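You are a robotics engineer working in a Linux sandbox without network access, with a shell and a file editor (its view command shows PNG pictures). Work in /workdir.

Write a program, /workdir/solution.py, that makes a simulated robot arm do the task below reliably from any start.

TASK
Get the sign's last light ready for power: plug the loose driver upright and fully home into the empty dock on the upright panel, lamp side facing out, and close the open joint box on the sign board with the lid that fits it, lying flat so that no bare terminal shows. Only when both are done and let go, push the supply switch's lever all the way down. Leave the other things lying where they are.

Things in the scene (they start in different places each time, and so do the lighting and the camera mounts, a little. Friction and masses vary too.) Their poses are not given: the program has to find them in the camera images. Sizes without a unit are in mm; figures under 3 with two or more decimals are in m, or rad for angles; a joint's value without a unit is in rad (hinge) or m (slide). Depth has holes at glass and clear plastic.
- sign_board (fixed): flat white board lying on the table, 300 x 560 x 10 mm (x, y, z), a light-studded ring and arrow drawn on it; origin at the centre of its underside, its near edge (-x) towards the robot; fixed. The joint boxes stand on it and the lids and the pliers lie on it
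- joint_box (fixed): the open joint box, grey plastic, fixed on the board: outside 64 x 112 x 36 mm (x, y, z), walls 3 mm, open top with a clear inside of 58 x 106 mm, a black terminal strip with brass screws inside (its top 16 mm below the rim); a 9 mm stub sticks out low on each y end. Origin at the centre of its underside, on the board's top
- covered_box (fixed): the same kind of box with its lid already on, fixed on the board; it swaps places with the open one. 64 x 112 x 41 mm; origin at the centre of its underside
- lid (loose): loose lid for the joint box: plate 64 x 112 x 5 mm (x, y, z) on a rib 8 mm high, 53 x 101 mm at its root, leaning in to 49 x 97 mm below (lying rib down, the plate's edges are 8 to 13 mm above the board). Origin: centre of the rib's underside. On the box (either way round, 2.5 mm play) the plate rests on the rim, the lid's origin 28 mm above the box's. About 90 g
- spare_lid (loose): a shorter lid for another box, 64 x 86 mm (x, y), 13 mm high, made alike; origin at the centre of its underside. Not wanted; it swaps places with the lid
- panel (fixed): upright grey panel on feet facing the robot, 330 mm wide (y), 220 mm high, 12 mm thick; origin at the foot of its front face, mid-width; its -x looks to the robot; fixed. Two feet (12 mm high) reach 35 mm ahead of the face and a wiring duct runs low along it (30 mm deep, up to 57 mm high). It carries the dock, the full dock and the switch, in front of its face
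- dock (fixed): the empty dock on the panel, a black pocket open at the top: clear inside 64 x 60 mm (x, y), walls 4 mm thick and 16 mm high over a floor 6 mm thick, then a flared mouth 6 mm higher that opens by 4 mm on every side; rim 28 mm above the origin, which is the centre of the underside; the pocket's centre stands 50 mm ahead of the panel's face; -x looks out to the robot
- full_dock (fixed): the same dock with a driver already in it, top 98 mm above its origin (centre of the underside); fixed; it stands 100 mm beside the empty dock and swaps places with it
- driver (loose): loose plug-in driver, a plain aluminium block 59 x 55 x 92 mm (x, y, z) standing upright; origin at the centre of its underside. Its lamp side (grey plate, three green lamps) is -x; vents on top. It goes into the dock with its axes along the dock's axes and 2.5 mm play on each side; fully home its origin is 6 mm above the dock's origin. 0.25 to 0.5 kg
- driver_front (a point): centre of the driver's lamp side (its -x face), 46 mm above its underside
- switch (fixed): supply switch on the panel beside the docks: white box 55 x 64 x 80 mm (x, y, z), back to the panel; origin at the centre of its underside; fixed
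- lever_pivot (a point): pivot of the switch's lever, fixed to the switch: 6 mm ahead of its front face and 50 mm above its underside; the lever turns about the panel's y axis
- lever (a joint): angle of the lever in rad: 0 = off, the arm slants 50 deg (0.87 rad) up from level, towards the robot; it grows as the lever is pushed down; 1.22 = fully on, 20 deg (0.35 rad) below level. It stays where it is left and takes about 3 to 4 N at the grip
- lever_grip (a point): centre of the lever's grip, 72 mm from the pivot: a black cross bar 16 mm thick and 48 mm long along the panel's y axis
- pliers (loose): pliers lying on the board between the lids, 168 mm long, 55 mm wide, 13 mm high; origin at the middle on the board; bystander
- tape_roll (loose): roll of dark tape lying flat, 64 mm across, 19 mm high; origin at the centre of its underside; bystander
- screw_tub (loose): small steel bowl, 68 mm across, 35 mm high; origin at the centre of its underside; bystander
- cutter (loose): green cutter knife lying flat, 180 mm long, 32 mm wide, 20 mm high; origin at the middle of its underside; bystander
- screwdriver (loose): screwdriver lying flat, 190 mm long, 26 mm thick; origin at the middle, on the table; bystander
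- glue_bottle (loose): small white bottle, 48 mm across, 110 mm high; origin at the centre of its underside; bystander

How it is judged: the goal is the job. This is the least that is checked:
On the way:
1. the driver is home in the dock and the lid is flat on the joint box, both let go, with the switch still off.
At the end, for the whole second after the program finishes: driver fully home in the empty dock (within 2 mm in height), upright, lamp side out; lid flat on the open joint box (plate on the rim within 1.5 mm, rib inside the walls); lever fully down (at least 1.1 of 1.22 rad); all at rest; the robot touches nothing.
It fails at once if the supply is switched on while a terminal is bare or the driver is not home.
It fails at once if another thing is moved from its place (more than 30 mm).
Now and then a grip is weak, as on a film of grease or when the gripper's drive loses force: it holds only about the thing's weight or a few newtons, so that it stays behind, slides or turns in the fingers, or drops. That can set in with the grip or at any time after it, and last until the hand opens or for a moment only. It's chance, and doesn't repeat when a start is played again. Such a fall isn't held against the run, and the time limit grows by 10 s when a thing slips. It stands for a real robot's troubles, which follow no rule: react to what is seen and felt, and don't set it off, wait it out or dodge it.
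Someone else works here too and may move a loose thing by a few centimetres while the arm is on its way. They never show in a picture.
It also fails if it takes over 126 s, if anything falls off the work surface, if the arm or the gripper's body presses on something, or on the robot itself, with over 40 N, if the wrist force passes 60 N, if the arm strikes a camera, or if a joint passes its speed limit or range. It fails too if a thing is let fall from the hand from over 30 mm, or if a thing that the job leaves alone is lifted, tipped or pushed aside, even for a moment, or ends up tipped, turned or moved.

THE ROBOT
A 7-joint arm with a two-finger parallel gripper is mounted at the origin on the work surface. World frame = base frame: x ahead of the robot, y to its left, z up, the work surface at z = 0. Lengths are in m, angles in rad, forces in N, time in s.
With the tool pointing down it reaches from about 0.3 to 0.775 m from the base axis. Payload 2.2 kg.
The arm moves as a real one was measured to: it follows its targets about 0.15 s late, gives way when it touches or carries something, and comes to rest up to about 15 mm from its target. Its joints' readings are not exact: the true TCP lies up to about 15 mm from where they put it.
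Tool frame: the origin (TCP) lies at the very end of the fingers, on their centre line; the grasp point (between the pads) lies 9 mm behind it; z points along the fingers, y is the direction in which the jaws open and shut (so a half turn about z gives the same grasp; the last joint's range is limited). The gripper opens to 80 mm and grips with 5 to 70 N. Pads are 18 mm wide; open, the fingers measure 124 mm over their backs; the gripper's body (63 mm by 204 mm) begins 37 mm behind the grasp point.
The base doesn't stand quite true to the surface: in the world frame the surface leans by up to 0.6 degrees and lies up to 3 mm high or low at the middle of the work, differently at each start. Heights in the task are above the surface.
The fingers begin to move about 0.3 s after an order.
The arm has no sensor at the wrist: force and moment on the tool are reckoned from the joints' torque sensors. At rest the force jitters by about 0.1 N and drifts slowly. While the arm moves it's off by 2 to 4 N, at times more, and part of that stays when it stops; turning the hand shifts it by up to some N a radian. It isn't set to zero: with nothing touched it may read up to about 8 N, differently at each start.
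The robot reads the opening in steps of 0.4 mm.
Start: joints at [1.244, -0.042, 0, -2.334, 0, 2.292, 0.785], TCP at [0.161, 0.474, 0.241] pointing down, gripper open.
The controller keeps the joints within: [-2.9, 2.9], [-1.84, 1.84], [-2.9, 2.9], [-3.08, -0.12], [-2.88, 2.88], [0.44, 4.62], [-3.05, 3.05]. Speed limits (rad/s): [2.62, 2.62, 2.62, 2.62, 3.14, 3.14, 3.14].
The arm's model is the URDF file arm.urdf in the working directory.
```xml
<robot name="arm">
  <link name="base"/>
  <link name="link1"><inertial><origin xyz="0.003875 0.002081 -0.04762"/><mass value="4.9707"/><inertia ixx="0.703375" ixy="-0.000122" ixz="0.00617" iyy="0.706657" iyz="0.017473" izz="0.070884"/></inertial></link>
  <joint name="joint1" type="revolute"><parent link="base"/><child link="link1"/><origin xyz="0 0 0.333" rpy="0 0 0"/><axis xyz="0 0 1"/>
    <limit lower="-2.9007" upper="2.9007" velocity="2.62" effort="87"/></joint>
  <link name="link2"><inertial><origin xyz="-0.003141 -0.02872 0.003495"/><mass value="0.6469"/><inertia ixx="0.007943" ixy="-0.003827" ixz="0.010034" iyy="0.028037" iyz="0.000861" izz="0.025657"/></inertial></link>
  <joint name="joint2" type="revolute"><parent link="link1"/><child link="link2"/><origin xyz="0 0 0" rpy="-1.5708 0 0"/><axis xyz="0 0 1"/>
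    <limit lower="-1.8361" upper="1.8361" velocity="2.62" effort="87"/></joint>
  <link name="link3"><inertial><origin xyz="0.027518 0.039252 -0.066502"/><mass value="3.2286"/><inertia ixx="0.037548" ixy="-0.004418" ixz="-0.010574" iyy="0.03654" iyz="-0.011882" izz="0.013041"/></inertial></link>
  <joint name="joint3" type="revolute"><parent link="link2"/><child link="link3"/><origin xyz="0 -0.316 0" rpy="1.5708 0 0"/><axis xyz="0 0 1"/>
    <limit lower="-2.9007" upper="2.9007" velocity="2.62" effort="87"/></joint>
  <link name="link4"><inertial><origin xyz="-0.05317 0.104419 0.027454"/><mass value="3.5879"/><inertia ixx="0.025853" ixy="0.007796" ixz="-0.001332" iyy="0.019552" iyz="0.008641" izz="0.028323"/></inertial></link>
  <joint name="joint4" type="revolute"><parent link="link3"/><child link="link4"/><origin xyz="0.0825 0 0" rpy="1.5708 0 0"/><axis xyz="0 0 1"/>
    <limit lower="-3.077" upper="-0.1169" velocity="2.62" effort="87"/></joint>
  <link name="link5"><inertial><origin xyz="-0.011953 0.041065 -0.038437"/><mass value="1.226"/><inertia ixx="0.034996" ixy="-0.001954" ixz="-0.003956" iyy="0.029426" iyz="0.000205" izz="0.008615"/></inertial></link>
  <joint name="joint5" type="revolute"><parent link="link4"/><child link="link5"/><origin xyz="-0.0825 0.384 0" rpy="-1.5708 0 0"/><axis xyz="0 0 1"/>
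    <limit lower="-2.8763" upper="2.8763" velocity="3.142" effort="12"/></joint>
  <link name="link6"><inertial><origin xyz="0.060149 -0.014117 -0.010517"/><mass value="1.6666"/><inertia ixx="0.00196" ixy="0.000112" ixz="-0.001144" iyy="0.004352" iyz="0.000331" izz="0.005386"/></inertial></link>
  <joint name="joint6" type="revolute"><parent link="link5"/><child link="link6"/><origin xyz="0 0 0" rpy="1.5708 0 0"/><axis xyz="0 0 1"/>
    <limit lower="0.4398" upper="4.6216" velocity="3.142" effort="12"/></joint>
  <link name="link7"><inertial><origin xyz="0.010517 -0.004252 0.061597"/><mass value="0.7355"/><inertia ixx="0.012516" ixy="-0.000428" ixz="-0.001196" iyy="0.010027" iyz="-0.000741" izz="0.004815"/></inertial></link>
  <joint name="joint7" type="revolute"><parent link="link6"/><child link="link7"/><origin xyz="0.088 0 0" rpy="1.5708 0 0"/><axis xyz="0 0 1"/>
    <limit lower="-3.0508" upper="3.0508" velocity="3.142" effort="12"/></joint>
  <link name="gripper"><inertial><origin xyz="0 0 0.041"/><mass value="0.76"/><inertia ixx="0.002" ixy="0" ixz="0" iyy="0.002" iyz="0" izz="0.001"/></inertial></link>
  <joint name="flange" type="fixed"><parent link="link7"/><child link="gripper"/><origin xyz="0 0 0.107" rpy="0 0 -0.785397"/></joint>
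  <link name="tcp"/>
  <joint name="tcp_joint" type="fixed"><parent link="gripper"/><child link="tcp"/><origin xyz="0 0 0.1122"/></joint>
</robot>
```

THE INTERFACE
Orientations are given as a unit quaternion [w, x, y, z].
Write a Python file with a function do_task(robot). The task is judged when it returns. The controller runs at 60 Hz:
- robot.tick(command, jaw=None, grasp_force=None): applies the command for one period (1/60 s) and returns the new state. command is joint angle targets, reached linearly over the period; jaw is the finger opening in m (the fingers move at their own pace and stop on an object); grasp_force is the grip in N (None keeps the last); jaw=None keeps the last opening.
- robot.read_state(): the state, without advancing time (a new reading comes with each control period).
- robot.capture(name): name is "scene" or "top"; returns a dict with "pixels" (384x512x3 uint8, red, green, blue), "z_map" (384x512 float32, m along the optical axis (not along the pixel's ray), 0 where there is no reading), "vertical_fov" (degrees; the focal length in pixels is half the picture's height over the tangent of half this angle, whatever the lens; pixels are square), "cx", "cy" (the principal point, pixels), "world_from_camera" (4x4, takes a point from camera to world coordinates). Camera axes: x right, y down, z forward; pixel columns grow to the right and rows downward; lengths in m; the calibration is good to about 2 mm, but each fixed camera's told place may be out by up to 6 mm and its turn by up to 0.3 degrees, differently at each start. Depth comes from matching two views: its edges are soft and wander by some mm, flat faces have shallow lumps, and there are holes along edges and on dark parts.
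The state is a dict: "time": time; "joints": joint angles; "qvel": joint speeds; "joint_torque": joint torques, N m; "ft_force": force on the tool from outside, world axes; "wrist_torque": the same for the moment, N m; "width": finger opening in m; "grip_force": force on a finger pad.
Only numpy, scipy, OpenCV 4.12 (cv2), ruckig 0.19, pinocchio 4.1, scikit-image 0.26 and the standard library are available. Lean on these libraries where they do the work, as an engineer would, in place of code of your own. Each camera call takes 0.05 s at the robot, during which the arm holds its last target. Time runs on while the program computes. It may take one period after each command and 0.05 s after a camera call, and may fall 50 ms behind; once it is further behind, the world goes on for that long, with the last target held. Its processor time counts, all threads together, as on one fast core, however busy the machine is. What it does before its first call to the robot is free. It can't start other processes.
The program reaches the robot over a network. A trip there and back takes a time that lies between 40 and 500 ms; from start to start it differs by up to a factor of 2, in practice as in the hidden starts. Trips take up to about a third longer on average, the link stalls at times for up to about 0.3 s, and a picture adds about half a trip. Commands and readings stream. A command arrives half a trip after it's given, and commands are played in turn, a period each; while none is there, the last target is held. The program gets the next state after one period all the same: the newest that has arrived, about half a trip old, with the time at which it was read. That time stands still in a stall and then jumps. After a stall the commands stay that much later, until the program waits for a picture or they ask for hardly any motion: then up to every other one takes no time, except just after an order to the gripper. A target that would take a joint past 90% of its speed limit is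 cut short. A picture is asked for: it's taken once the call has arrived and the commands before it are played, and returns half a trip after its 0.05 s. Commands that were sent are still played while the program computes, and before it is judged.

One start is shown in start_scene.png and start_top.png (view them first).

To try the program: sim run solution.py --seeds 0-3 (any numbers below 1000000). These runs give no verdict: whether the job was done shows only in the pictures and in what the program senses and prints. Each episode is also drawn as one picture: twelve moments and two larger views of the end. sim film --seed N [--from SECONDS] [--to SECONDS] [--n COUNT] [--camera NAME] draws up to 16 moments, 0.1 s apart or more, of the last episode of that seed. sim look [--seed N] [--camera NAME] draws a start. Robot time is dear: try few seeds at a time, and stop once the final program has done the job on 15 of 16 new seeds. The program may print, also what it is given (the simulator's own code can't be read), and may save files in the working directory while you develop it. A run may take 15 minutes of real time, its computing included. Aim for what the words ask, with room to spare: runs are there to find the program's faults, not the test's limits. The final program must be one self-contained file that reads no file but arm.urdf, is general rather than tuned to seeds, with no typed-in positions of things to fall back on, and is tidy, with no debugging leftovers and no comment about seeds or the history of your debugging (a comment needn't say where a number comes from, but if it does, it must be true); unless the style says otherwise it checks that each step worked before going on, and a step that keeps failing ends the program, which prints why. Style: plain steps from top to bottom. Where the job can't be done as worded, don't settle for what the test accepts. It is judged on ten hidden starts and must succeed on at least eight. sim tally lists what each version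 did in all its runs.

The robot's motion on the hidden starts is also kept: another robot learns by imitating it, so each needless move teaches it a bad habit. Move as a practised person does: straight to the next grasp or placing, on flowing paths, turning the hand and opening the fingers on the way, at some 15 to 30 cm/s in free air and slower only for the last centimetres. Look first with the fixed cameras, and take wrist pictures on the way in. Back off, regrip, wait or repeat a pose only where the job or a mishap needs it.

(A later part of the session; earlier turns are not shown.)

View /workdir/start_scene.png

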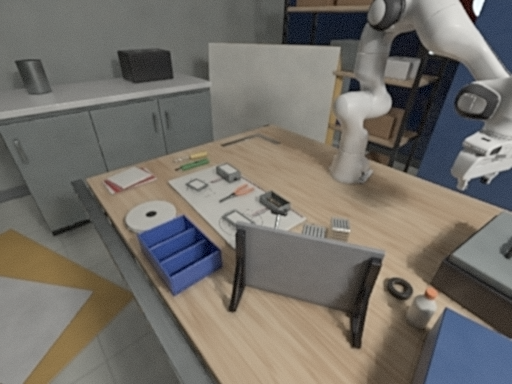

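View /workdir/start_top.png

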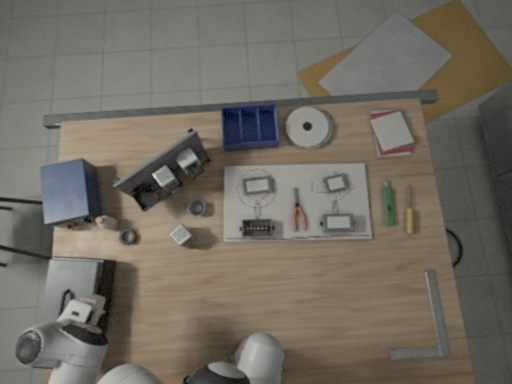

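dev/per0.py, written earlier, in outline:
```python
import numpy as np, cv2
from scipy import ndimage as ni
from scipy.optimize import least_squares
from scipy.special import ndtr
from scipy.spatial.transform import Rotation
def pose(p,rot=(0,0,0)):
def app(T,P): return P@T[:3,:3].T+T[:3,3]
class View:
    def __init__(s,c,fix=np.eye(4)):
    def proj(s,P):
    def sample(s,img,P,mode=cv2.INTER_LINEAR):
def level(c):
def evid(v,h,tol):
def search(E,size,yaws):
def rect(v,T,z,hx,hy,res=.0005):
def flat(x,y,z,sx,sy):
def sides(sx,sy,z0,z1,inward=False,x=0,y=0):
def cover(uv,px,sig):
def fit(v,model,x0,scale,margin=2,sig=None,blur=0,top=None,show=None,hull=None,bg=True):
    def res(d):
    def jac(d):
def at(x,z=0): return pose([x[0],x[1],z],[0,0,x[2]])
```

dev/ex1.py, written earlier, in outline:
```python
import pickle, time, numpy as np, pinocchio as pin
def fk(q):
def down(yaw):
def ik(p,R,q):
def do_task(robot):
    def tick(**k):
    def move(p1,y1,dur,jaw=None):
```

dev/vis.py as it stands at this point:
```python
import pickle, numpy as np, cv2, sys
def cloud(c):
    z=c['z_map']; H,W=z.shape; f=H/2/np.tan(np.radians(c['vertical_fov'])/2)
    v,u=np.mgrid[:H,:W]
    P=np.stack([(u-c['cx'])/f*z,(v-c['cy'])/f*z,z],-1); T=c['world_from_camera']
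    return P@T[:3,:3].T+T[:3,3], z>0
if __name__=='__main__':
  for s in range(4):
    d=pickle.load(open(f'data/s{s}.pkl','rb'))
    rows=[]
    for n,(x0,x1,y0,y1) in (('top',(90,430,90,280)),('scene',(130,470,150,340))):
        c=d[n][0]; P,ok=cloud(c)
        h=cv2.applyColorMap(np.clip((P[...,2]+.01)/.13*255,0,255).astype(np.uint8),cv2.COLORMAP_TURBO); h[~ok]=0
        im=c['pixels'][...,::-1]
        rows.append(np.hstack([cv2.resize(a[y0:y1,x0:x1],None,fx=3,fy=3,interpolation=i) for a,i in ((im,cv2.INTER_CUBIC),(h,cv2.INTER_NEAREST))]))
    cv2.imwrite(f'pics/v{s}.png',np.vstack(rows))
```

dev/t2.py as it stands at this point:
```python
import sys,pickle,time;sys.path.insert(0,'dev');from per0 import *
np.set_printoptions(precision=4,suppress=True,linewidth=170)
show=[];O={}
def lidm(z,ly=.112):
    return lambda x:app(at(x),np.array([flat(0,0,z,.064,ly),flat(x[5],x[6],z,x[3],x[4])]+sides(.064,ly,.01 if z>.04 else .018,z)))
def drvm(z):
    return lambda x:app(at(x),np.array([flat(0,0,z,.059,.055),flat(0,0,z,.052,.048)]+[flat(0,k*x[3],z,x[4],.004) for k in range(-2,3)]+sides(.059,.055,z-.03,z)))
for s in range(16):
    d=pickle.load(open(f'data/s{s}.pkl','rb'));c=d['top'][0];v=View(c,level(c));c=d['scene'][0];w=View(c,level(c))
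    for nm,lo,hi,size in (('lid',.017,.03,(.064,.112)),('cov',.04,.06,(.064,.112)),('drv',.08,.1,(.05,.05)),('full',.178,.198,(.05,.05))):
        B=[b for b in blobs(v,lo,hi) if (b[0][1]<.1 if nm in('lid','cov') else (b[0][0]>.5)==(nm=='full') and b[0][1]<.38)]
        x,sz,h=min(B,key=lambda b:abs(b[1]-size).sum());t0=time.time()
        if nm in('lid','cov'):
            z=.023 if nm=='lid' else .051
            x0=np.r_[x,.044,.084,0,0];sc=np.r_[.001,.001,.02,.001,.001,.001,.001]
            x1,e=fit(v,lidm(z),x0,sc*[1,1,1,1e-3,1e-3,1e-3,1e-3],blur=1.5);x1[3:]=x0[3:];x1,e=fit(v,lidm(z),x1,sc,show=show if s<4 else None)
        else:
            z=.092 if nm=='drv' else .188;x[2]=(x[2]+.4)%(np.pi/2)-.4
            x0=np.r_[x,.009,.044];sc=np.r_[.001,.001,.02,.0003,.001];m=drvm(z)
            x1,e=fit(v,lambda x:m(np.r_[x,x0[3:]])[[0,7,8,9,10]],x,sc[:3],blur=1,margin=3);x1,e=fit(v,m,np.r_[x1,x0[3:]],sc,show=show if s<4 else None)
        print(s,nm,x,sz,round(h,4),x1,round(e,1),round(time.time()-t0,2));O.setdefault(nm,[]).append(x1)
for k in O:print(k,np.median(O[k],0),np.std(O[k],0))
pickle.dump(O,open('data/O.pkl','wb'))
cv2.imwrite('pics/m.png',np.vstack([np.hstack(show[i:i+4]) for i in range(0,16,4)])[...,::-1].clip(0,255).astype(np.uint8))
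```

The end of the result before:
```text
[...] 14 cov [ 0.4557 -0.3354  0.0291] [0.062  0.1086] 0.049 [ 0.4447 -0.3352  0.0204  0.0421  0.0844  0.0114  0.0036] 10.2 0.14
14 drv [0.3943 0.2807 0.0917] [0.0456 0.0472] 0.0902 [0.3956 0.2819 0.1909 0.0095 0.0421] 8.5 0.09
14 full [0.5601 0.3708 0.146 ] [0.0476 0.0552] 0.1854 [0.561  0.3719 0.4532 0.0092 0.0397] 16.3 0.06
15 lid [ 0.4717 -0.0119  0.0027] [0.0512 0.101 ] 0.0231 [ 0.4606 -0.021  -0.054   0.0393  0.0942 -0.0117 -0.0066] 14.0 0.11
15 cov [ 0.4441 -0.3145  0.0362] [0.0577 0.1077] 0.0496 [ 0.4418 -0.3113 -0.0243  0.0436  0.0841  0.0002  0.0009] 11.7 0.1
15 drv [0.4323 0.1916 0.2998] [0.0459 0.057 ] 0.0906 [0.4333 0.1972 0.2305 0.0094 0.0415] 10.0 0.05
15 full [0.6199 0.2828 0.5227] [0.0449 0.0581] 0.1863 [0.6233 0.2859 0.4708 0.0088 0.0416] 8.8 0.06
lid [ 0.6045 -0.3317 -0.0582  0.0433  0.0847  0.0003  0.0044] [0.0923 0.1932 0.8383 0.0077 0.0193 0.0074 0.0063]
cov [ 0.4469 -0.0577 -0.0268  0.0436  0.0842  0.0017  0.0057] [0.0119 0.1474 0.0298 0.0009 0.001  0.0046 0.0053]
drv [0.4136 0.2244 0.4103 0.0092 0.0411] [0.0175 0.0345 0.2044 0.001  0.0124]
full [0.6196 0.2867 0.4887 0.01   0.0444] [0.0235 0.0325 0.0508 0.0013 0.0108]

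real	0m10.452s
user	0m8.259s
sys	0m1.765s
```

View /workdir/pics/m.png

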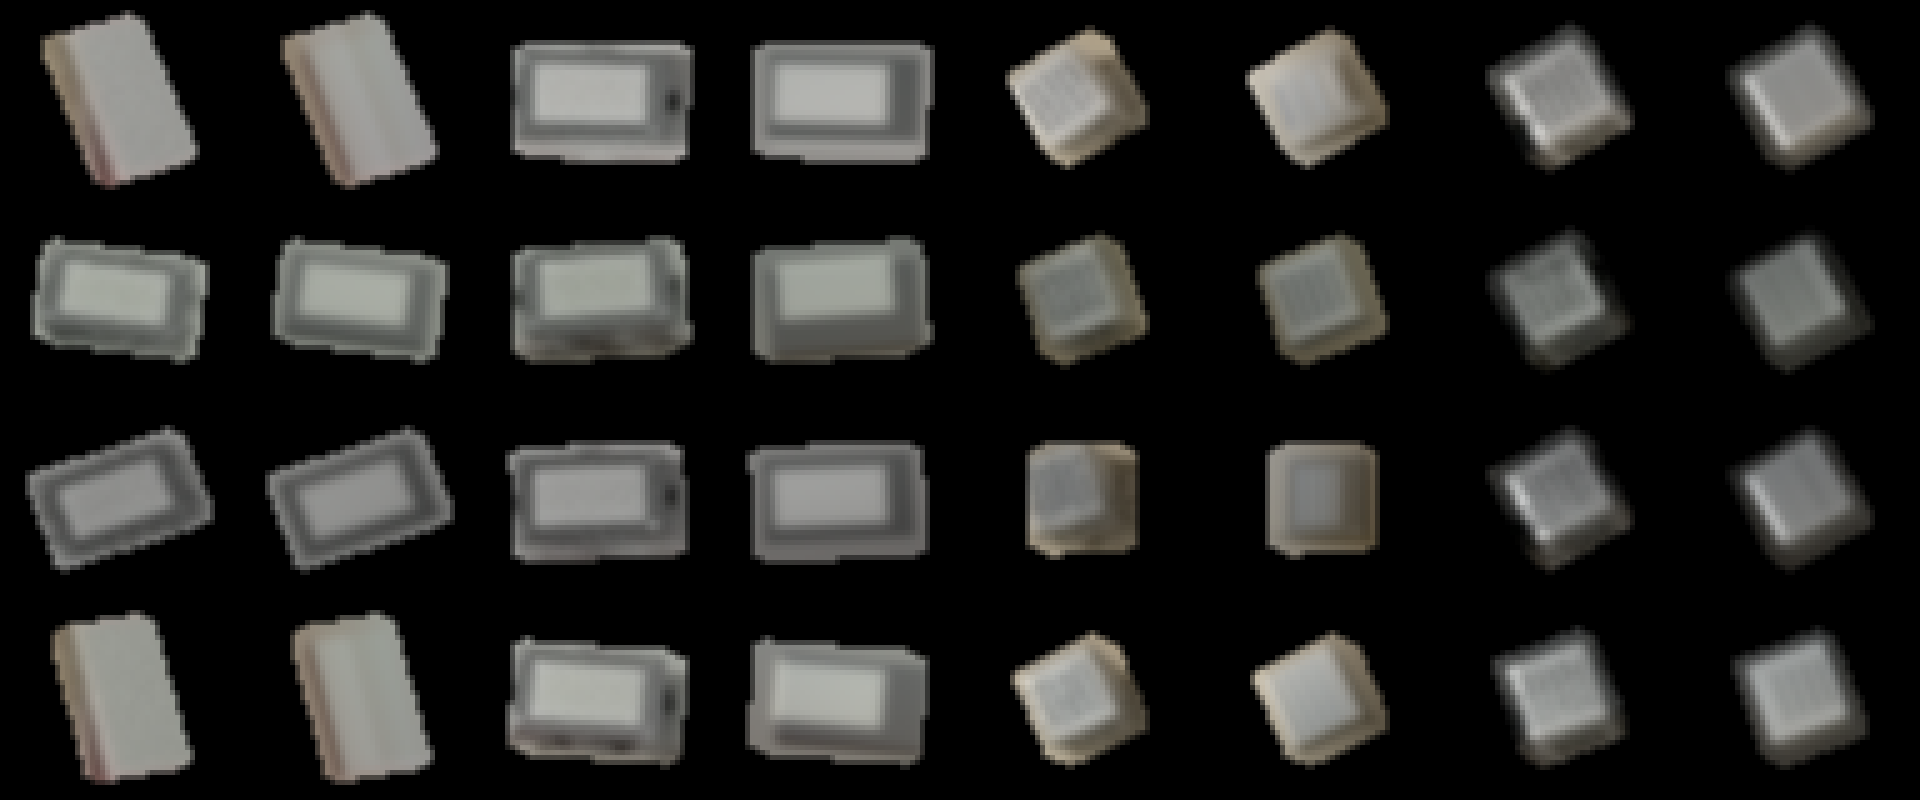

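```bash
cd /workdir; cat > dev/t3.py <<'E'
import sys,pickle,time;sys.path.insert(0,'dev');from per0 import *;from ex1 import *
np.set_printoptions(precision=2,suppress=True,linewidth=170)
def link(q,n):
    pin.framesForwardKinematics(M,D,q);return D.oMf[M.getFrameId(n)].homogeneous.copy()
ims=[];pts=[]
for e in (0,1):
  d=pickle.load(open(f'data/e{e}.pkl','rb'));fx={n:level(d['shots'][0][n]) for n in('top','scene')}
  for sh in d['shots']:
    v=View(sh['top']);q=sh['s']['joints'].copy();q[6]=np.pi/4;T=link(q,'tcp')
    L=app(np.linalg.inv(T),v.P);m=(np.hypot(L[...,0],L[...,1])<.05)&(L[...,2]<-.27)&(v.rgb.mean(2)<85)
    c=np.median(L[m],0);m&=np.hypot(*(L[...,:2]-c[:2]).transpose(2,0,1))<.022
    w=np.linalg.lstsq(np.c_[L[m][:,:2]-c[:2],np.ones(m.sum())],L[m][:,2],rcond=None)[0]
    print(e,c*1000,w*[1,1,1000],m.sum())
    ims.append(rect(v,T@pose([c[0],c[1],w[2]],[w[1],-w[0],0]),0,.06,.06,.0005))
cv2.imwrite('pics/m.png',np.nan_to_num(np.vstack([np.hstack(ims[i:i+7]) for i in (0,7,14)])[...,::-1]*1.3).clip(0,255).astype(np.uint8))
E
python dev/t3.py
```

View /workdir/pics/m.png

```text
0 [  -6.32   30.   -291.46] [   0.16    0.26 -291.6 ] 42
0 [   3.45    6.38 -291.37] [   0.27    0.07 -291.5 ] 156
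0 [   4.68    8.2  -290.31] [   0.21    0.03 -290.59] 217
0 [   4.57    4.39 -290.42] [   0.24   -0.05 -290.6 ] 226
0 [   3.88    0.66 -291.42] [   0.12   -0.01 -292.02] 165
0 [   0.85   -2.21 -289.27] [   0.17    0.07 -290.04] 161
0 [   2.02   -2.77 -289.68] [   0.25    0.02 -290.65] 181
0 [   4.94    1.08 -290.97] [   0.34   -0.03 -291.63] 185
0 [   3.51    1.   -291.09] [   0.37   -0.03 -292.03] 180
0 [   3.85    0.18 -291.9 ] [   0.29    0.04 -292.68] 183
0 [   4.19    0.85 -289.58] [   0.26    0.06 -290.19] 198
1 [   1.93   -4.23 -292.07] [   0.16   -0.03 -292.64] 297
1 [  -2.96   -7.52 -292.06] [   0.16   -0.03 -292.56] 196
1 [  -4.79  -10.36 -289.57] [   0.23    0.07 -289.62] 214
1 [ -11.17   -7.03 -289.92] [   0.18   -0.03 -291.27] 145
1 [ -11.48   -5.05 -290.16] [   0.16   -0.07 -291.26] 106
1 [ -12.06   -3.92 -286.45] [   0.24    0.04 -286.81] 151
1 [  -9.71   -4.3  -287.58] [   0.09   -0.02 -288.62] 178
1 [  -8.16   -6.29 -289.65] [   0.26    0.04 -290.11] 162
1 [  -8.73   -6.39 -289.73] [   0.29    0.04 -289.88] 158
1 [  -8.73   -6.7  -288.95] [   0.3     0.03 -289.42] 156
1 [  -6.47   -6.13 -290.5 ] [   0.18    0.11 -291.05] 174
```

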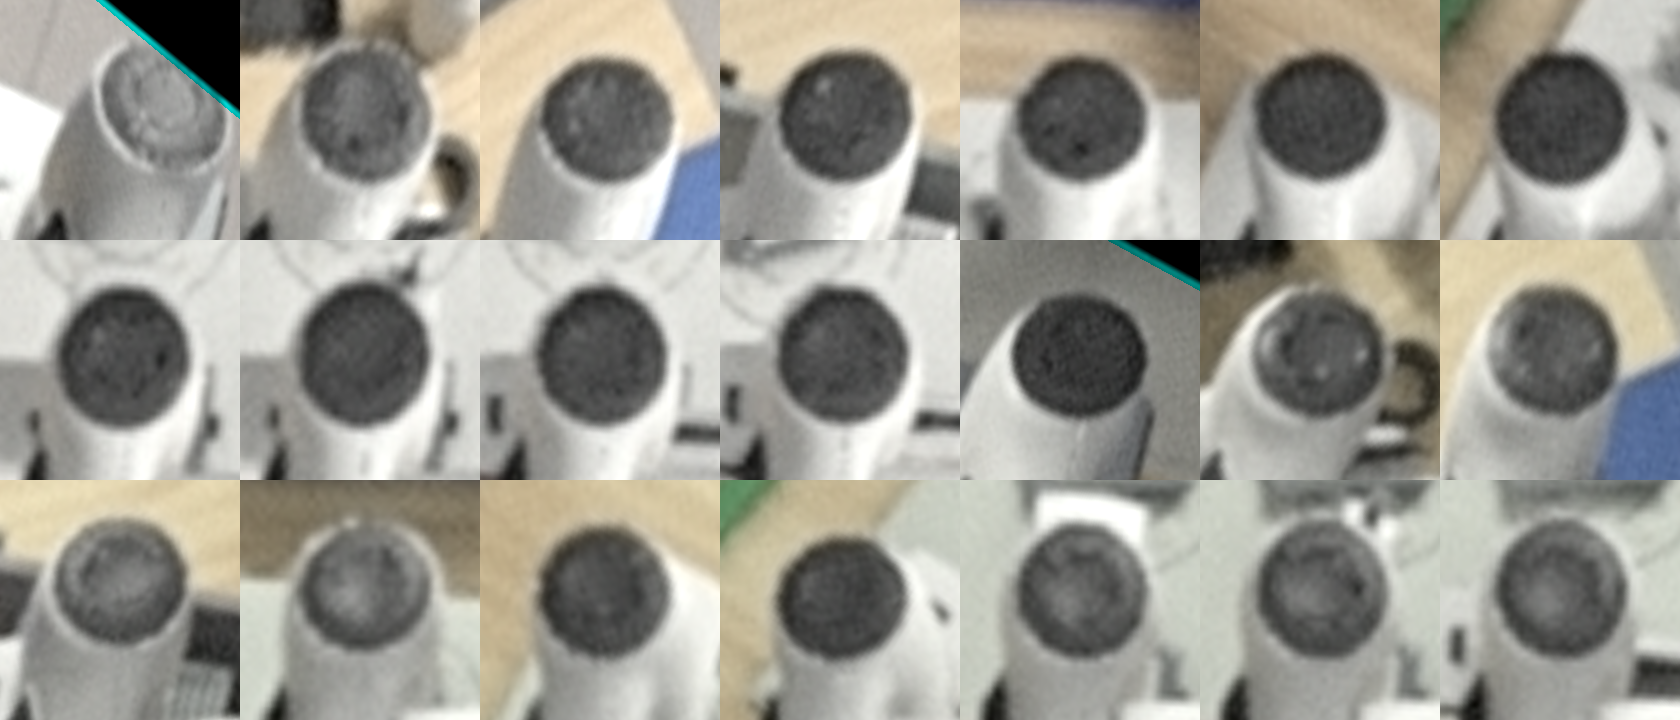

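```bash
cd /workdir; cat >> dev/per0.py <<'E'
LID=dict(size=(.064,.112),marks=[(0,0,.044,.084)],sign=1)
SPARE=dict(size=(.064,.086),marks=[(0,0,.044,.058)],sign=1)
DRV=dict(size=(.059,.055),marks=[(0,k*.009,.042,.004) for k in range(-2,3)],sign=-1)
def gray(v): return v.rgb.mean(2)
def coarse(v,pat,T,span,yaws,res=.0015):
    sx,sy=pat['size'];nx,ny=int(sx/2/res-2),int(sy/2/res-2);k=int(span/res)
    a,b=np.mgrid[-nx:nx+1,-ny:ny+1]*res;s=.003
    K=sum((ndtr((a-x+p/2)/s)-ndtr((a-x-p/2)/s))*(ndtr((b-y+q/2)/s)-ndtr((b-y-q/2)/s)) for x,y,p,q in pat['marks']).astype(np.float32)*pat['sign']
    a,b=np.mgrid[-nx-k:nx+k+1,-ny-k:ny+k+1]*res;P=np.dstack([a,b,0*a]);g=gray(v);best=(-9,)
    if len(pat['marks'])>1:
        hp=lambda I:I-cv2.GaussianBlur(I,(1,0),sigmaX=.01,sigmaY=.01) if 0 else I-ni.gaussian_filter1d(I,.004/res,axis=1)
    else: hp=lambda I:I
    for y in yaws:
        Ty=T@pose([0,0,0],[0,0,y]);I=np.nan_to_num(v.sample(g,app(Ty,P),cv2.INTER_CUBIC))
        S=cv2.matchTemplate(hp(I),hp(K),cv2.TM_CCOEFF_NORMED);i=np.unravel_index(S.argmax(),S.shape)
        if S[i]>best[0]:best=(S[i],Ty@pose([(i[0]-k)*res,(i[1]-k)*res,0]))
    return best
def fine(v,pat,T,show=None,sig=.9):
    sx,sy=pat['size'];marks=np.array([flat(x,y,0,p,q) for x,y,p,q in pat['marks']]);g=gray(v)
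    around=np.array([flat(s*(sx/2+.02),0,0,.04,.3) for s in(-1,1)]+[flat(0,s*(sy/2+.02),0,.3,.04) for s in(-1,1)])
    occ=cv2.dilate((v.P[...,2]>T[2,3]+.015).astype(np.uint8),np.ones((5,5),np.uint8))
    for it in range(6):
        if it in(0,2):
            m=np.zeros(v.z.shape,np.uint8);cv2.fillConvexPoly(m,np.round(v.proj(app(T,flat(0,0,0,sx-.005,sy-.005)))*16).astype(np.int32),1,shift=4);m[occ>0]=0
            r,c=np.nonzero(m);px=np.c_[c,r].astype(float);Y=g[r,c];u=(px-px.mean(0))/10;w=np.ones(len(Y))
        f=lambda T:cover(v.proj(app(T,marks)),px,sig).sum(1)
        A=np.c_[f(T),np.ones(len(u)),u,cover(v.proj(app(T,around)),px,sig)]
        reg=np.diag([0,0,0,0,.01,.01,.01,.01])+1e-6*np.eye(8)
        k=np.linalg.solve(A.T@(w[:,None]*A)+reg,A.T@(w*Y));r0=Y-A@k;w=1/(1+(r0/5)**2)
        J=np.array([k[0]*(f(T@pose([d[0],d[1],0],[0,0,d[2]]))-A[:,0])/.2 for d in np.diag([.0002,.0002,.002])]).T
        B=np.c_[J,A];H=B.T@(w[:,None]*B);H[3:,3:]+=reg;H[:3,:3]+=np.eye(3)*.5
        d=np.linalg.solve(H,B.T@(w*r0))[:3];T=T@pose([d[0]*.001,d[1]*.001,0],[0,0,d[2]*.01])
    return T,k[0],r0.std(),np.sqrt(np.diag(np.linalg.inv(H))[:3])*r0.std()
def xyw(T): return np.array([T[0,3],T[1,3],np.arctan2(T[1,0],T[0,0])])
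def rigid(a,b):
    ca,cb=a.mean(0),b.mean(0);A,B=a-ca,b-cb;t=np.arctan2((A[:,0]*B[:,1]-A[:,1]*B[:,0]).sum(),(A*B).sum())
    return pose([*cb,0])@pose([0,0,0],[0,0,t])@pose([*-ca,0])
def board(v):
    rgb=cv2.GaussianBlur(v.rgb,(0,0),.5);white=rgb[...,2]/(rgb[...,0]+1)
    m=(white>.88)&(v.P[...,2]>.004)&(v.P[...,2]<.06)&(v.P[...,0]>.25)&(v.P[...,0]<.85)
    n,l,st,_=cv2.connectedComponentsWithStats(cv2.morphologyEx(m.astype(np.uint8),cv2.MORPH_OPEN,np.ones((5,5),np.uint8)))
    P=v.P[(l==1+st[1:,4].argmax())&(v.P[...,2]<.02)];c,s,a=cv2.minAreaRect(P[:,:2]*1000);a=(np.radians(a)+np.pi/4)%(np.pi/2)-np.pi/4
    x=np.array([c[0]/1000,c[1]/1000,a]);t=np.arange(-.012,.012,.0005)
    for it in range(2):
        rows=[];out=[]
        for ax,h,ln in((0,.15,.26),(1,.28,.13)):
            for sg in(-1,1):
                ss=np.arange(-ln,ln,.004);P=np.zeros((len(ss),len(t),3));P[...,ax]=sg*(h+t);P[...,1-ax]=ss[:,None];P[...,2]=.01
                I=ni.gaussian_filter(v.sample(v.rgb[...,2].copy(),app(at(x),P),cv2.INTER_CUBIC),(2,3),order=(0,1))
                e=t[I.argmin(1)]*sg;w=np.polyfit(ss,e,1);k=abs(e-np.polyval(w,ss))<.002
                if k.sum()>9:w=np.polyfit(ss[k],e[k],1)
                out.append(w)
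        o=np.array(out);x=xyw(at(x)@at([o[:2,1].mean(),o[2:,1].mean(),-o[1,0]]))
    return x,o
E
cat > dev/t4.py <<'E'
import sys,pickle,time;sys.path.insert(0,'dev');from per0 import *
np.set_printoptions(precision=1,suppress=True,linewidth=170)
O={};ims=[];RES=[]
for s in range(16):
    d=pickle.load(open(f'data/s{s}.pkl','rb'));c=d['top'][0];v=View(c,level(c));c=d['scene'][0];w=View(c,level(c));F={}
    bx,bo=board(v);Bi=np.linalg.inv(at(bx))
    for nm,lo,hi,pat,z in (('lid',.017,.03,LID,.023),('spare',.017,.03,SPARE,.023),('cov',.04,.06,LID,.051),('drv',.08,.1,DRV,.092),('full',.178,.198,DRV,.188)):
        B=[b for b in blobs(v,lo,hi) if (b[0][1]<.1 and b[0][0]<.7 if pat is not DRV else (b[0][0]>.5)==(nm=='full') and b[0][1]<.39)]
        R=[coarse(v,pat,at([*b[0][:2],0],z),.009,np.arange(-1.5,1.6,.1) if pat is DRV else b[0][2]+np.arange(-.3,.4,.1)) for b in B]
        sc,T=max(R,key=lambda r:r[0]);T,k,e,sd=fine(v,pat,T)
        sc2,T2=coarse(w,pat,T,.021,[0])
        try:T2,k2,e2,sd2=fine(w,pat,T2)
        except Exception: continue
        F[nm]=(xyw(T),xyw(T2))
        if s<6:print(s,nm,'%.2f %.0f %.1f'%(sc,k,e),sd,'| %.2f %.0f %.1f'%(sc2,k2,e2),sd2,(xyw(T2)-xyw(T))*[1000,1000,57])
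    k=[n for n in F if n in('cov','drv') or n in('lid','spare') and F[n][0][1]<-.2];R=rigid(np.array([F[n][1][:2] for n in k]),np.array([F[n][0][:2] for n in k]))
    print(s,'cov in board',xyw(Bi@at(F['cov'][0]))*[1000,1000,57],bo[:,1]*1000,'|',*[(n,(xyw(R@at(F[n][1]))-F[n][0])*[1000,1000,57]) for n in F])
    cb=xyw(Bi@at(F['cov'][0]));O[s]=(F,bx)
    ims.append(rect(v,at(bx)@at([cb[0],-cb[1],0]),.046,.05,.08,.00033))
pickle.dump(O,open('data/O.pkl','wb'))
cv2.imwrite('pics/m.png',np.nan_to_num(np.vstack([np.hstack(ims[i:i+4]) for i in (0,4,8,12)])[...,::-1]*1.5).clip(0,255).astype(np.uint8))
E
export OMP_NUM_THREADS=1 OPENBLAS_NUM_THREADS=1; time python dev/t4.py 2>&1 | sed 's/array//g'
```

View /workdir/pics/m.png

```text
0 lid 0.98 79 4.2 [0.1 0.1 0.3] | 0.97 77 4.7 [0.3 0.4 0.8] [-9.6 -2.2  0.2]
0 spare 0.98 82 4.8 [0.1 0.1 0.6] | 0.97 83 3.7 [0.1 0.2 0.7] [-10.3  -3.1  -0.4]
0 cov 0.99 81 6.3 [0.1 0.2 0.4] | 0.98 78 4.9 [0.2 0.3 0.6] [-10.7  -2.5   0.2]
0 drv 0.85 -61 5.0 [0.5 0.2 1.2] | 0.60 -57 6.4 [1.1 0.2 1.7] [-6.9 -8.7  1.3]
0 full 0.77 -65 6.9 [0.6 0.2 1.4] | 0.82 -57 4.4 [0.5 0.1 0.9] [-10.1  -1.    0.6]
0 cov in board [-92.6 154.3  -0.2] [ 1.6 -1.1  0.5 -0.5] | ('lid', ([-0.1,  2.4,  0.3])) ('spare', ([-1.3,  1.5, -0.3])) ('cov', ([-1.7,  1.9,  0.3])) ('drv', ([ 1.7, -4.3,  1.4])) ('full', ([-1.5,  3.6,  0.6]))
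1 lid 0.98 70 4.9 [0.1 0.2 0.4] | 0.53 86 3.6 [0.5 0.3 1.8] [  4.8 -12.3  -1. ]
1 spare 0.99 71 4.1 [0.1 0.1 0.6] | 0.96 78 4.6 [0.3 0.4 1.4] [  5.3 -13.    0.3]
1 cov 0.98 67 6.0 [0.2 0.2 0.5] | 0.98 69 4.2 [0.2 0.2 0.6] [  3.9 -11.8   0.5]
1 drv 0.68 -58 4.0 [0.4 0.1 1.1] | 0.62 -56 6.7 [1.1 0.2 1.7] [  2.4 -10.6  -0. ]
1 full 0.71 -38 6.8 [1.1 0.4 2.8] | 0.70 -42 7.5 [1.1 0.2 1.9] [-3.  -2.8  2. ]
1 cov in board [-99.2 148.4   0. ] [-1.6 -3.4  2.1 -2.1] | ('lid', ([ 1. , -0.9, -1.2])) ('spare', ([ 0.5, -1.6,  0.1])) ('cov', ([0.1, 0.2, 0.3])) ('drv', ([-0.6,  1.4, -0.2])) ('full', ([-5.7,  8.7,  1.8]))
2 lid 0.98 73 4.0 [0.1 0.1 0.3] | 0.96 82 4.9 [0.3 0.4 0.8] [-7.9  2.2  0.9]
2 spare 0.98 71 4.8 [0.2 0.2 0.7] | 0.58 99 4.6 [0.5 0.4 2.2] [-7.8  2.3 -1.2]
2 cov 0.97 76 5.8 [0.1 0.2 0.4] | 0.96 81 4.5 [0.2 0.3 0.5] [-9.1  2.2  0.1]
2 drv 0.68 -54 6.0 [0.7 0.2 1.8] | 0.48 -55 4.0 [0.6 0.1 1. ] [-10.3   3.7   3.3]
2 full 0.73 -57 11.3 [1.2 0.4 3. ] | 0.61 -58 5.2 [0.6 0.1 1. ] [-7.6  4.1  1.3]
2 cov in board [-94.6 152.3  -0.2] [ 1.1 -1.7  0.9 -0.9] | ('lid', ([ 0.2, -0.9,  0.8])) ('spare', ([ 1.3, -0.8, -1.4])) ('cov', ([ 0. , -0.4, -0.1])) ('drv', ([-0.3,  1.2,  3.1])) ('full', ([2.5, 1. , 1.2]))
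3 lid 0.98 68 4.9 [0.2 0.2 0.5] | 0.34 84 5.7 [0.4 0.4 1.4] [ 1.1  4.9 -0.7]
3 spare 0.98 69 3.9 [0.1 0.1 0.6] | 0.96 81 4.5 [0.2 0.4 1.1] [ 1.6  6.6 -0.7]
3 cov 0.98 70 6.1 [0.2 0.2 0.5] | 0.98 77 4.4 [0.2 0.2 0.6] [0.7 4.6 0.7]
3 drv 0.73 -61 5.7 [0.6 0.2 1.6] | 0.59 -59 10.2 [1.5 0.3 2.3] [ 3.9 -3.4  1.4]
3 full 0.71 -51 6.8 [0.8 0.3 2. ] | 0.62 -56 5.2 [0.6 0.1 1.3] [ 1.   5.8 -0.3]
3 cov in board [-102.9  150.1   -0. ] [ 0.1 -0.3 -0.3  0.3] | ('lid', ([-1. ,  2.3, -0.7])) ('spare', ([-0.4,  4. , -0.7])) ('cov', ([-1.4,  2. ,  0.7])) ('drv', ([ 1.8, -6. ,  1.4])) ('full', ([-1.1,  3.2, -0.3]))
4 lid 0.98 75 4.4 [0.1 0.1 0.3] | 0.96 81 5.3 [0.3 0.4 0.8] [5.2 1.6 0.3]
4 spare 0.98 77 5.2 [0.2 0.2 0.8] | 0.86 86 4.3 [0.2 0.3 1. ] [4.4 1.2 0.3]
4 cov 0.98 83 5.4 [0.1 0.1 0.4] | 0.93 79 5.0 [0.3 0.4 0.8] [3.1 0.4 1.3]
4 drv 0.61 -55 8.7 [1.1 0.4 3.2] | 0.46 -48 4.3 [0.9 0.2 1.7] [-1.5  1.8  1.6]
4 full 0.71 -58 8.4 [0.9 0.3 2.2] | 0.72 -58 5.8 [0.8 0.2 1.5] [0.9 3.8 1. ]
4 cov in board [-94.7 148.8   0.1] [ 1.  -1.1  1.  -1. ] | ('lid', ([-0. , -0.9, -0.3])) ('spare', ([ 2. , -1.6, -0.3])) ('cov', ([ 0.9, -0.6,  0.7])) ('drv', ([-0.9,  1.5,  1. ])) ('full', ([2.1, 1.2, 0.4]))
5 lid 0.98 76 5.1 [0.1 0.2 0.4] | 0.70 88 5.4 [0.4 0.5 1.5] [ 5.1  0.4 -0.6]
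5 spare 0.98 72 4.8 [0.2 0.2 0.7] | 0.96 87 5.3 [0.3 0.4 1.3] [8.3 2.  0.8]
5 cov 0.98 72 5.7 [0.1 0.2 0.4] | 0.96 76 4.8 [0.3 0.5 0.9] [8.2 1.4 0.7]
5 drv 0.70 -57 5.7 [0.6 0.2 1.5] | 0.74 -55 5.8 [0.9 0.2 1.4] [-1.7  6.5  3.4]
5 full 0.74 -45 11.1 [1.6 0.5 4. ] | 0.71 -62 6.6 [0.7 0.1 1.2] [1.9 0.3 0.3]
5 cov in board [-102.6   -9.     0.5] [ 1.2 -1.5 -0.2 -1.5] | ('lid', ([ 1.8, -4.7, -1.5])) ('spare', ([ 0.8, -3.2, -0. ])) ('cov', ([ 0.6, -1.3, -0.1])) ('drv', ([-1.4,  4.5,  2.6])) ('full', ([ 2.9, -5.1, -0.6]))
6 cov in board [-94.4 -30.1   0.1] [ 0.1 -1.3 -4.9 -2.7] | ('lid', ([-0.3,  1.5, -0.5])) ('spare', ([-34.9,  13.4,  -4.8])) ('cov', ([-0.4,  1.5,  0.1])) ('drv', ([ 0.7, -3. ,  1.4])) ('full', ([ 0.4, -4. , -0.6]))
7 cov in board [-99.6 153.8  -0.3] [ 0.6 -1.4  0.7 -0.8] | ('lid', ([-0.2,  2.8, -0. ])) ('spare', ([-0.8,  2.3, -0.7])) ('cov', ([-1.5,  2. ,  1. ])) ('drv', ([ 1.7, -4.7,  2.1])) ('full', ([-4.1,  2.6,  1.4]))
8 cov in board [-100.9 -281.5    0.8] [ 2.9 -3.5  3.4 -1. ] | ('lid', ([0.5, 0.1, 0.1])) ('spare', ([ 3.8,  2.3, -6.1])) ('cov', ([-0.5, -1.5,  0.1])) ('drv', ([0. , 1.4, 4.5])) ('full', ([-2.4,  0.9, -0.9]))
9 cov in board [-102.7  -28.7  -15.4] [ 0.8 -0.4  0.7  0.4] | ('lid', ([-1.4, 12.2,  0.7])) ('spare', ([-2.6,  4.5, -0.6])) ('cov', ([-0.2,  4.9,  0.4])) ('drv', ([ 0.2, -4.9,  0.6])) ('full', ([-4.4, -5.6, -2.3]))
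10 cov in board [-95.6 146.3  -0.3] [ 1.2 -1.4  1.9 -1.9] | ('lid', ([ 0.1, -0.1, -1.2])) ('spare', ([ 0.2, -1.2, -0.7])) ('cov', ([ 0.3,  0.2, -0.2])) ('drv', ([-0.7,  1.1, -0.5])) ('full', ([4.5, 2.9, 0.5]))
11 cov in board [ -89.5 -147.8   -0.2] [ 1.4 -1.5  1.5 -1.5] | ('lid', ([ 1. , -1.7, -0.6])) ('spare', ([ 3.4, -3. ,  0.4])) ('cov', ([-0.5, -1.4, -0.1])) ('drv', ([-0.5,  3. ,  0.2])) ('full', ([2.5, 3.6, 0.2]))
12 cov in board [-98.3 146.6   0.4] [ 0.6 -1.6  2.  -2.1] | ('lid', ([ 0. ,  1.1, -1.3])) ('spare', ([ 0.8,  2.2, -1.3])) ('cov', ([-1.2,  2.9, -0.7])) ('drv', ([ 1.2, -4. , -0.2])) ('full', ([ 8.5, 11.4,  3.3]))
13 cov in board [-103.3  154.7    0. ] [ 1.1 -1.2 -0.1  0.1] | ('lid', ([-0.2, 22.4,  1.9])) ('spare', ([-3.6,  1.7,  2. ])) ('cov', ([-0.1,  0.7,  0.5])) ('drv', ([ 0.1, -0.7,  2. ])) ('full', ([-2.2, -1. , -1. ]))
14 cov in board [ -97.1 -148.2   -0. ] [ 1.5 -1.8  1.7 -1.6] | ('lid', ([ -3.9, -34.8,  -8. ])) ('spare', ([ 0.8, -2.4, -1.7])) ('cov', ([ 0.3, -2.3,  0. ])) ('drv', ([-1.1,  4.7,  3.5])) ('full', ([ 3.5, -2.7, -0.9]))
15 cov in board [ -99.  -238.4   -0.1] [ 3.  -2.2 -5.8  0.6] | ('lid', ([ 2.1,  1.6, -1.3])) ('spare', ([1.2, 2.1, 0.5])) ('cov', ([-0. ,  0.8, -0.6])) ('drv', ([  0. ,  -0.8, -11.5])) ('full', ([-18.8,   4.5,  -0.1]))

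real	0m12.016s
user	0m11.063s
sys	0m0.961s
```

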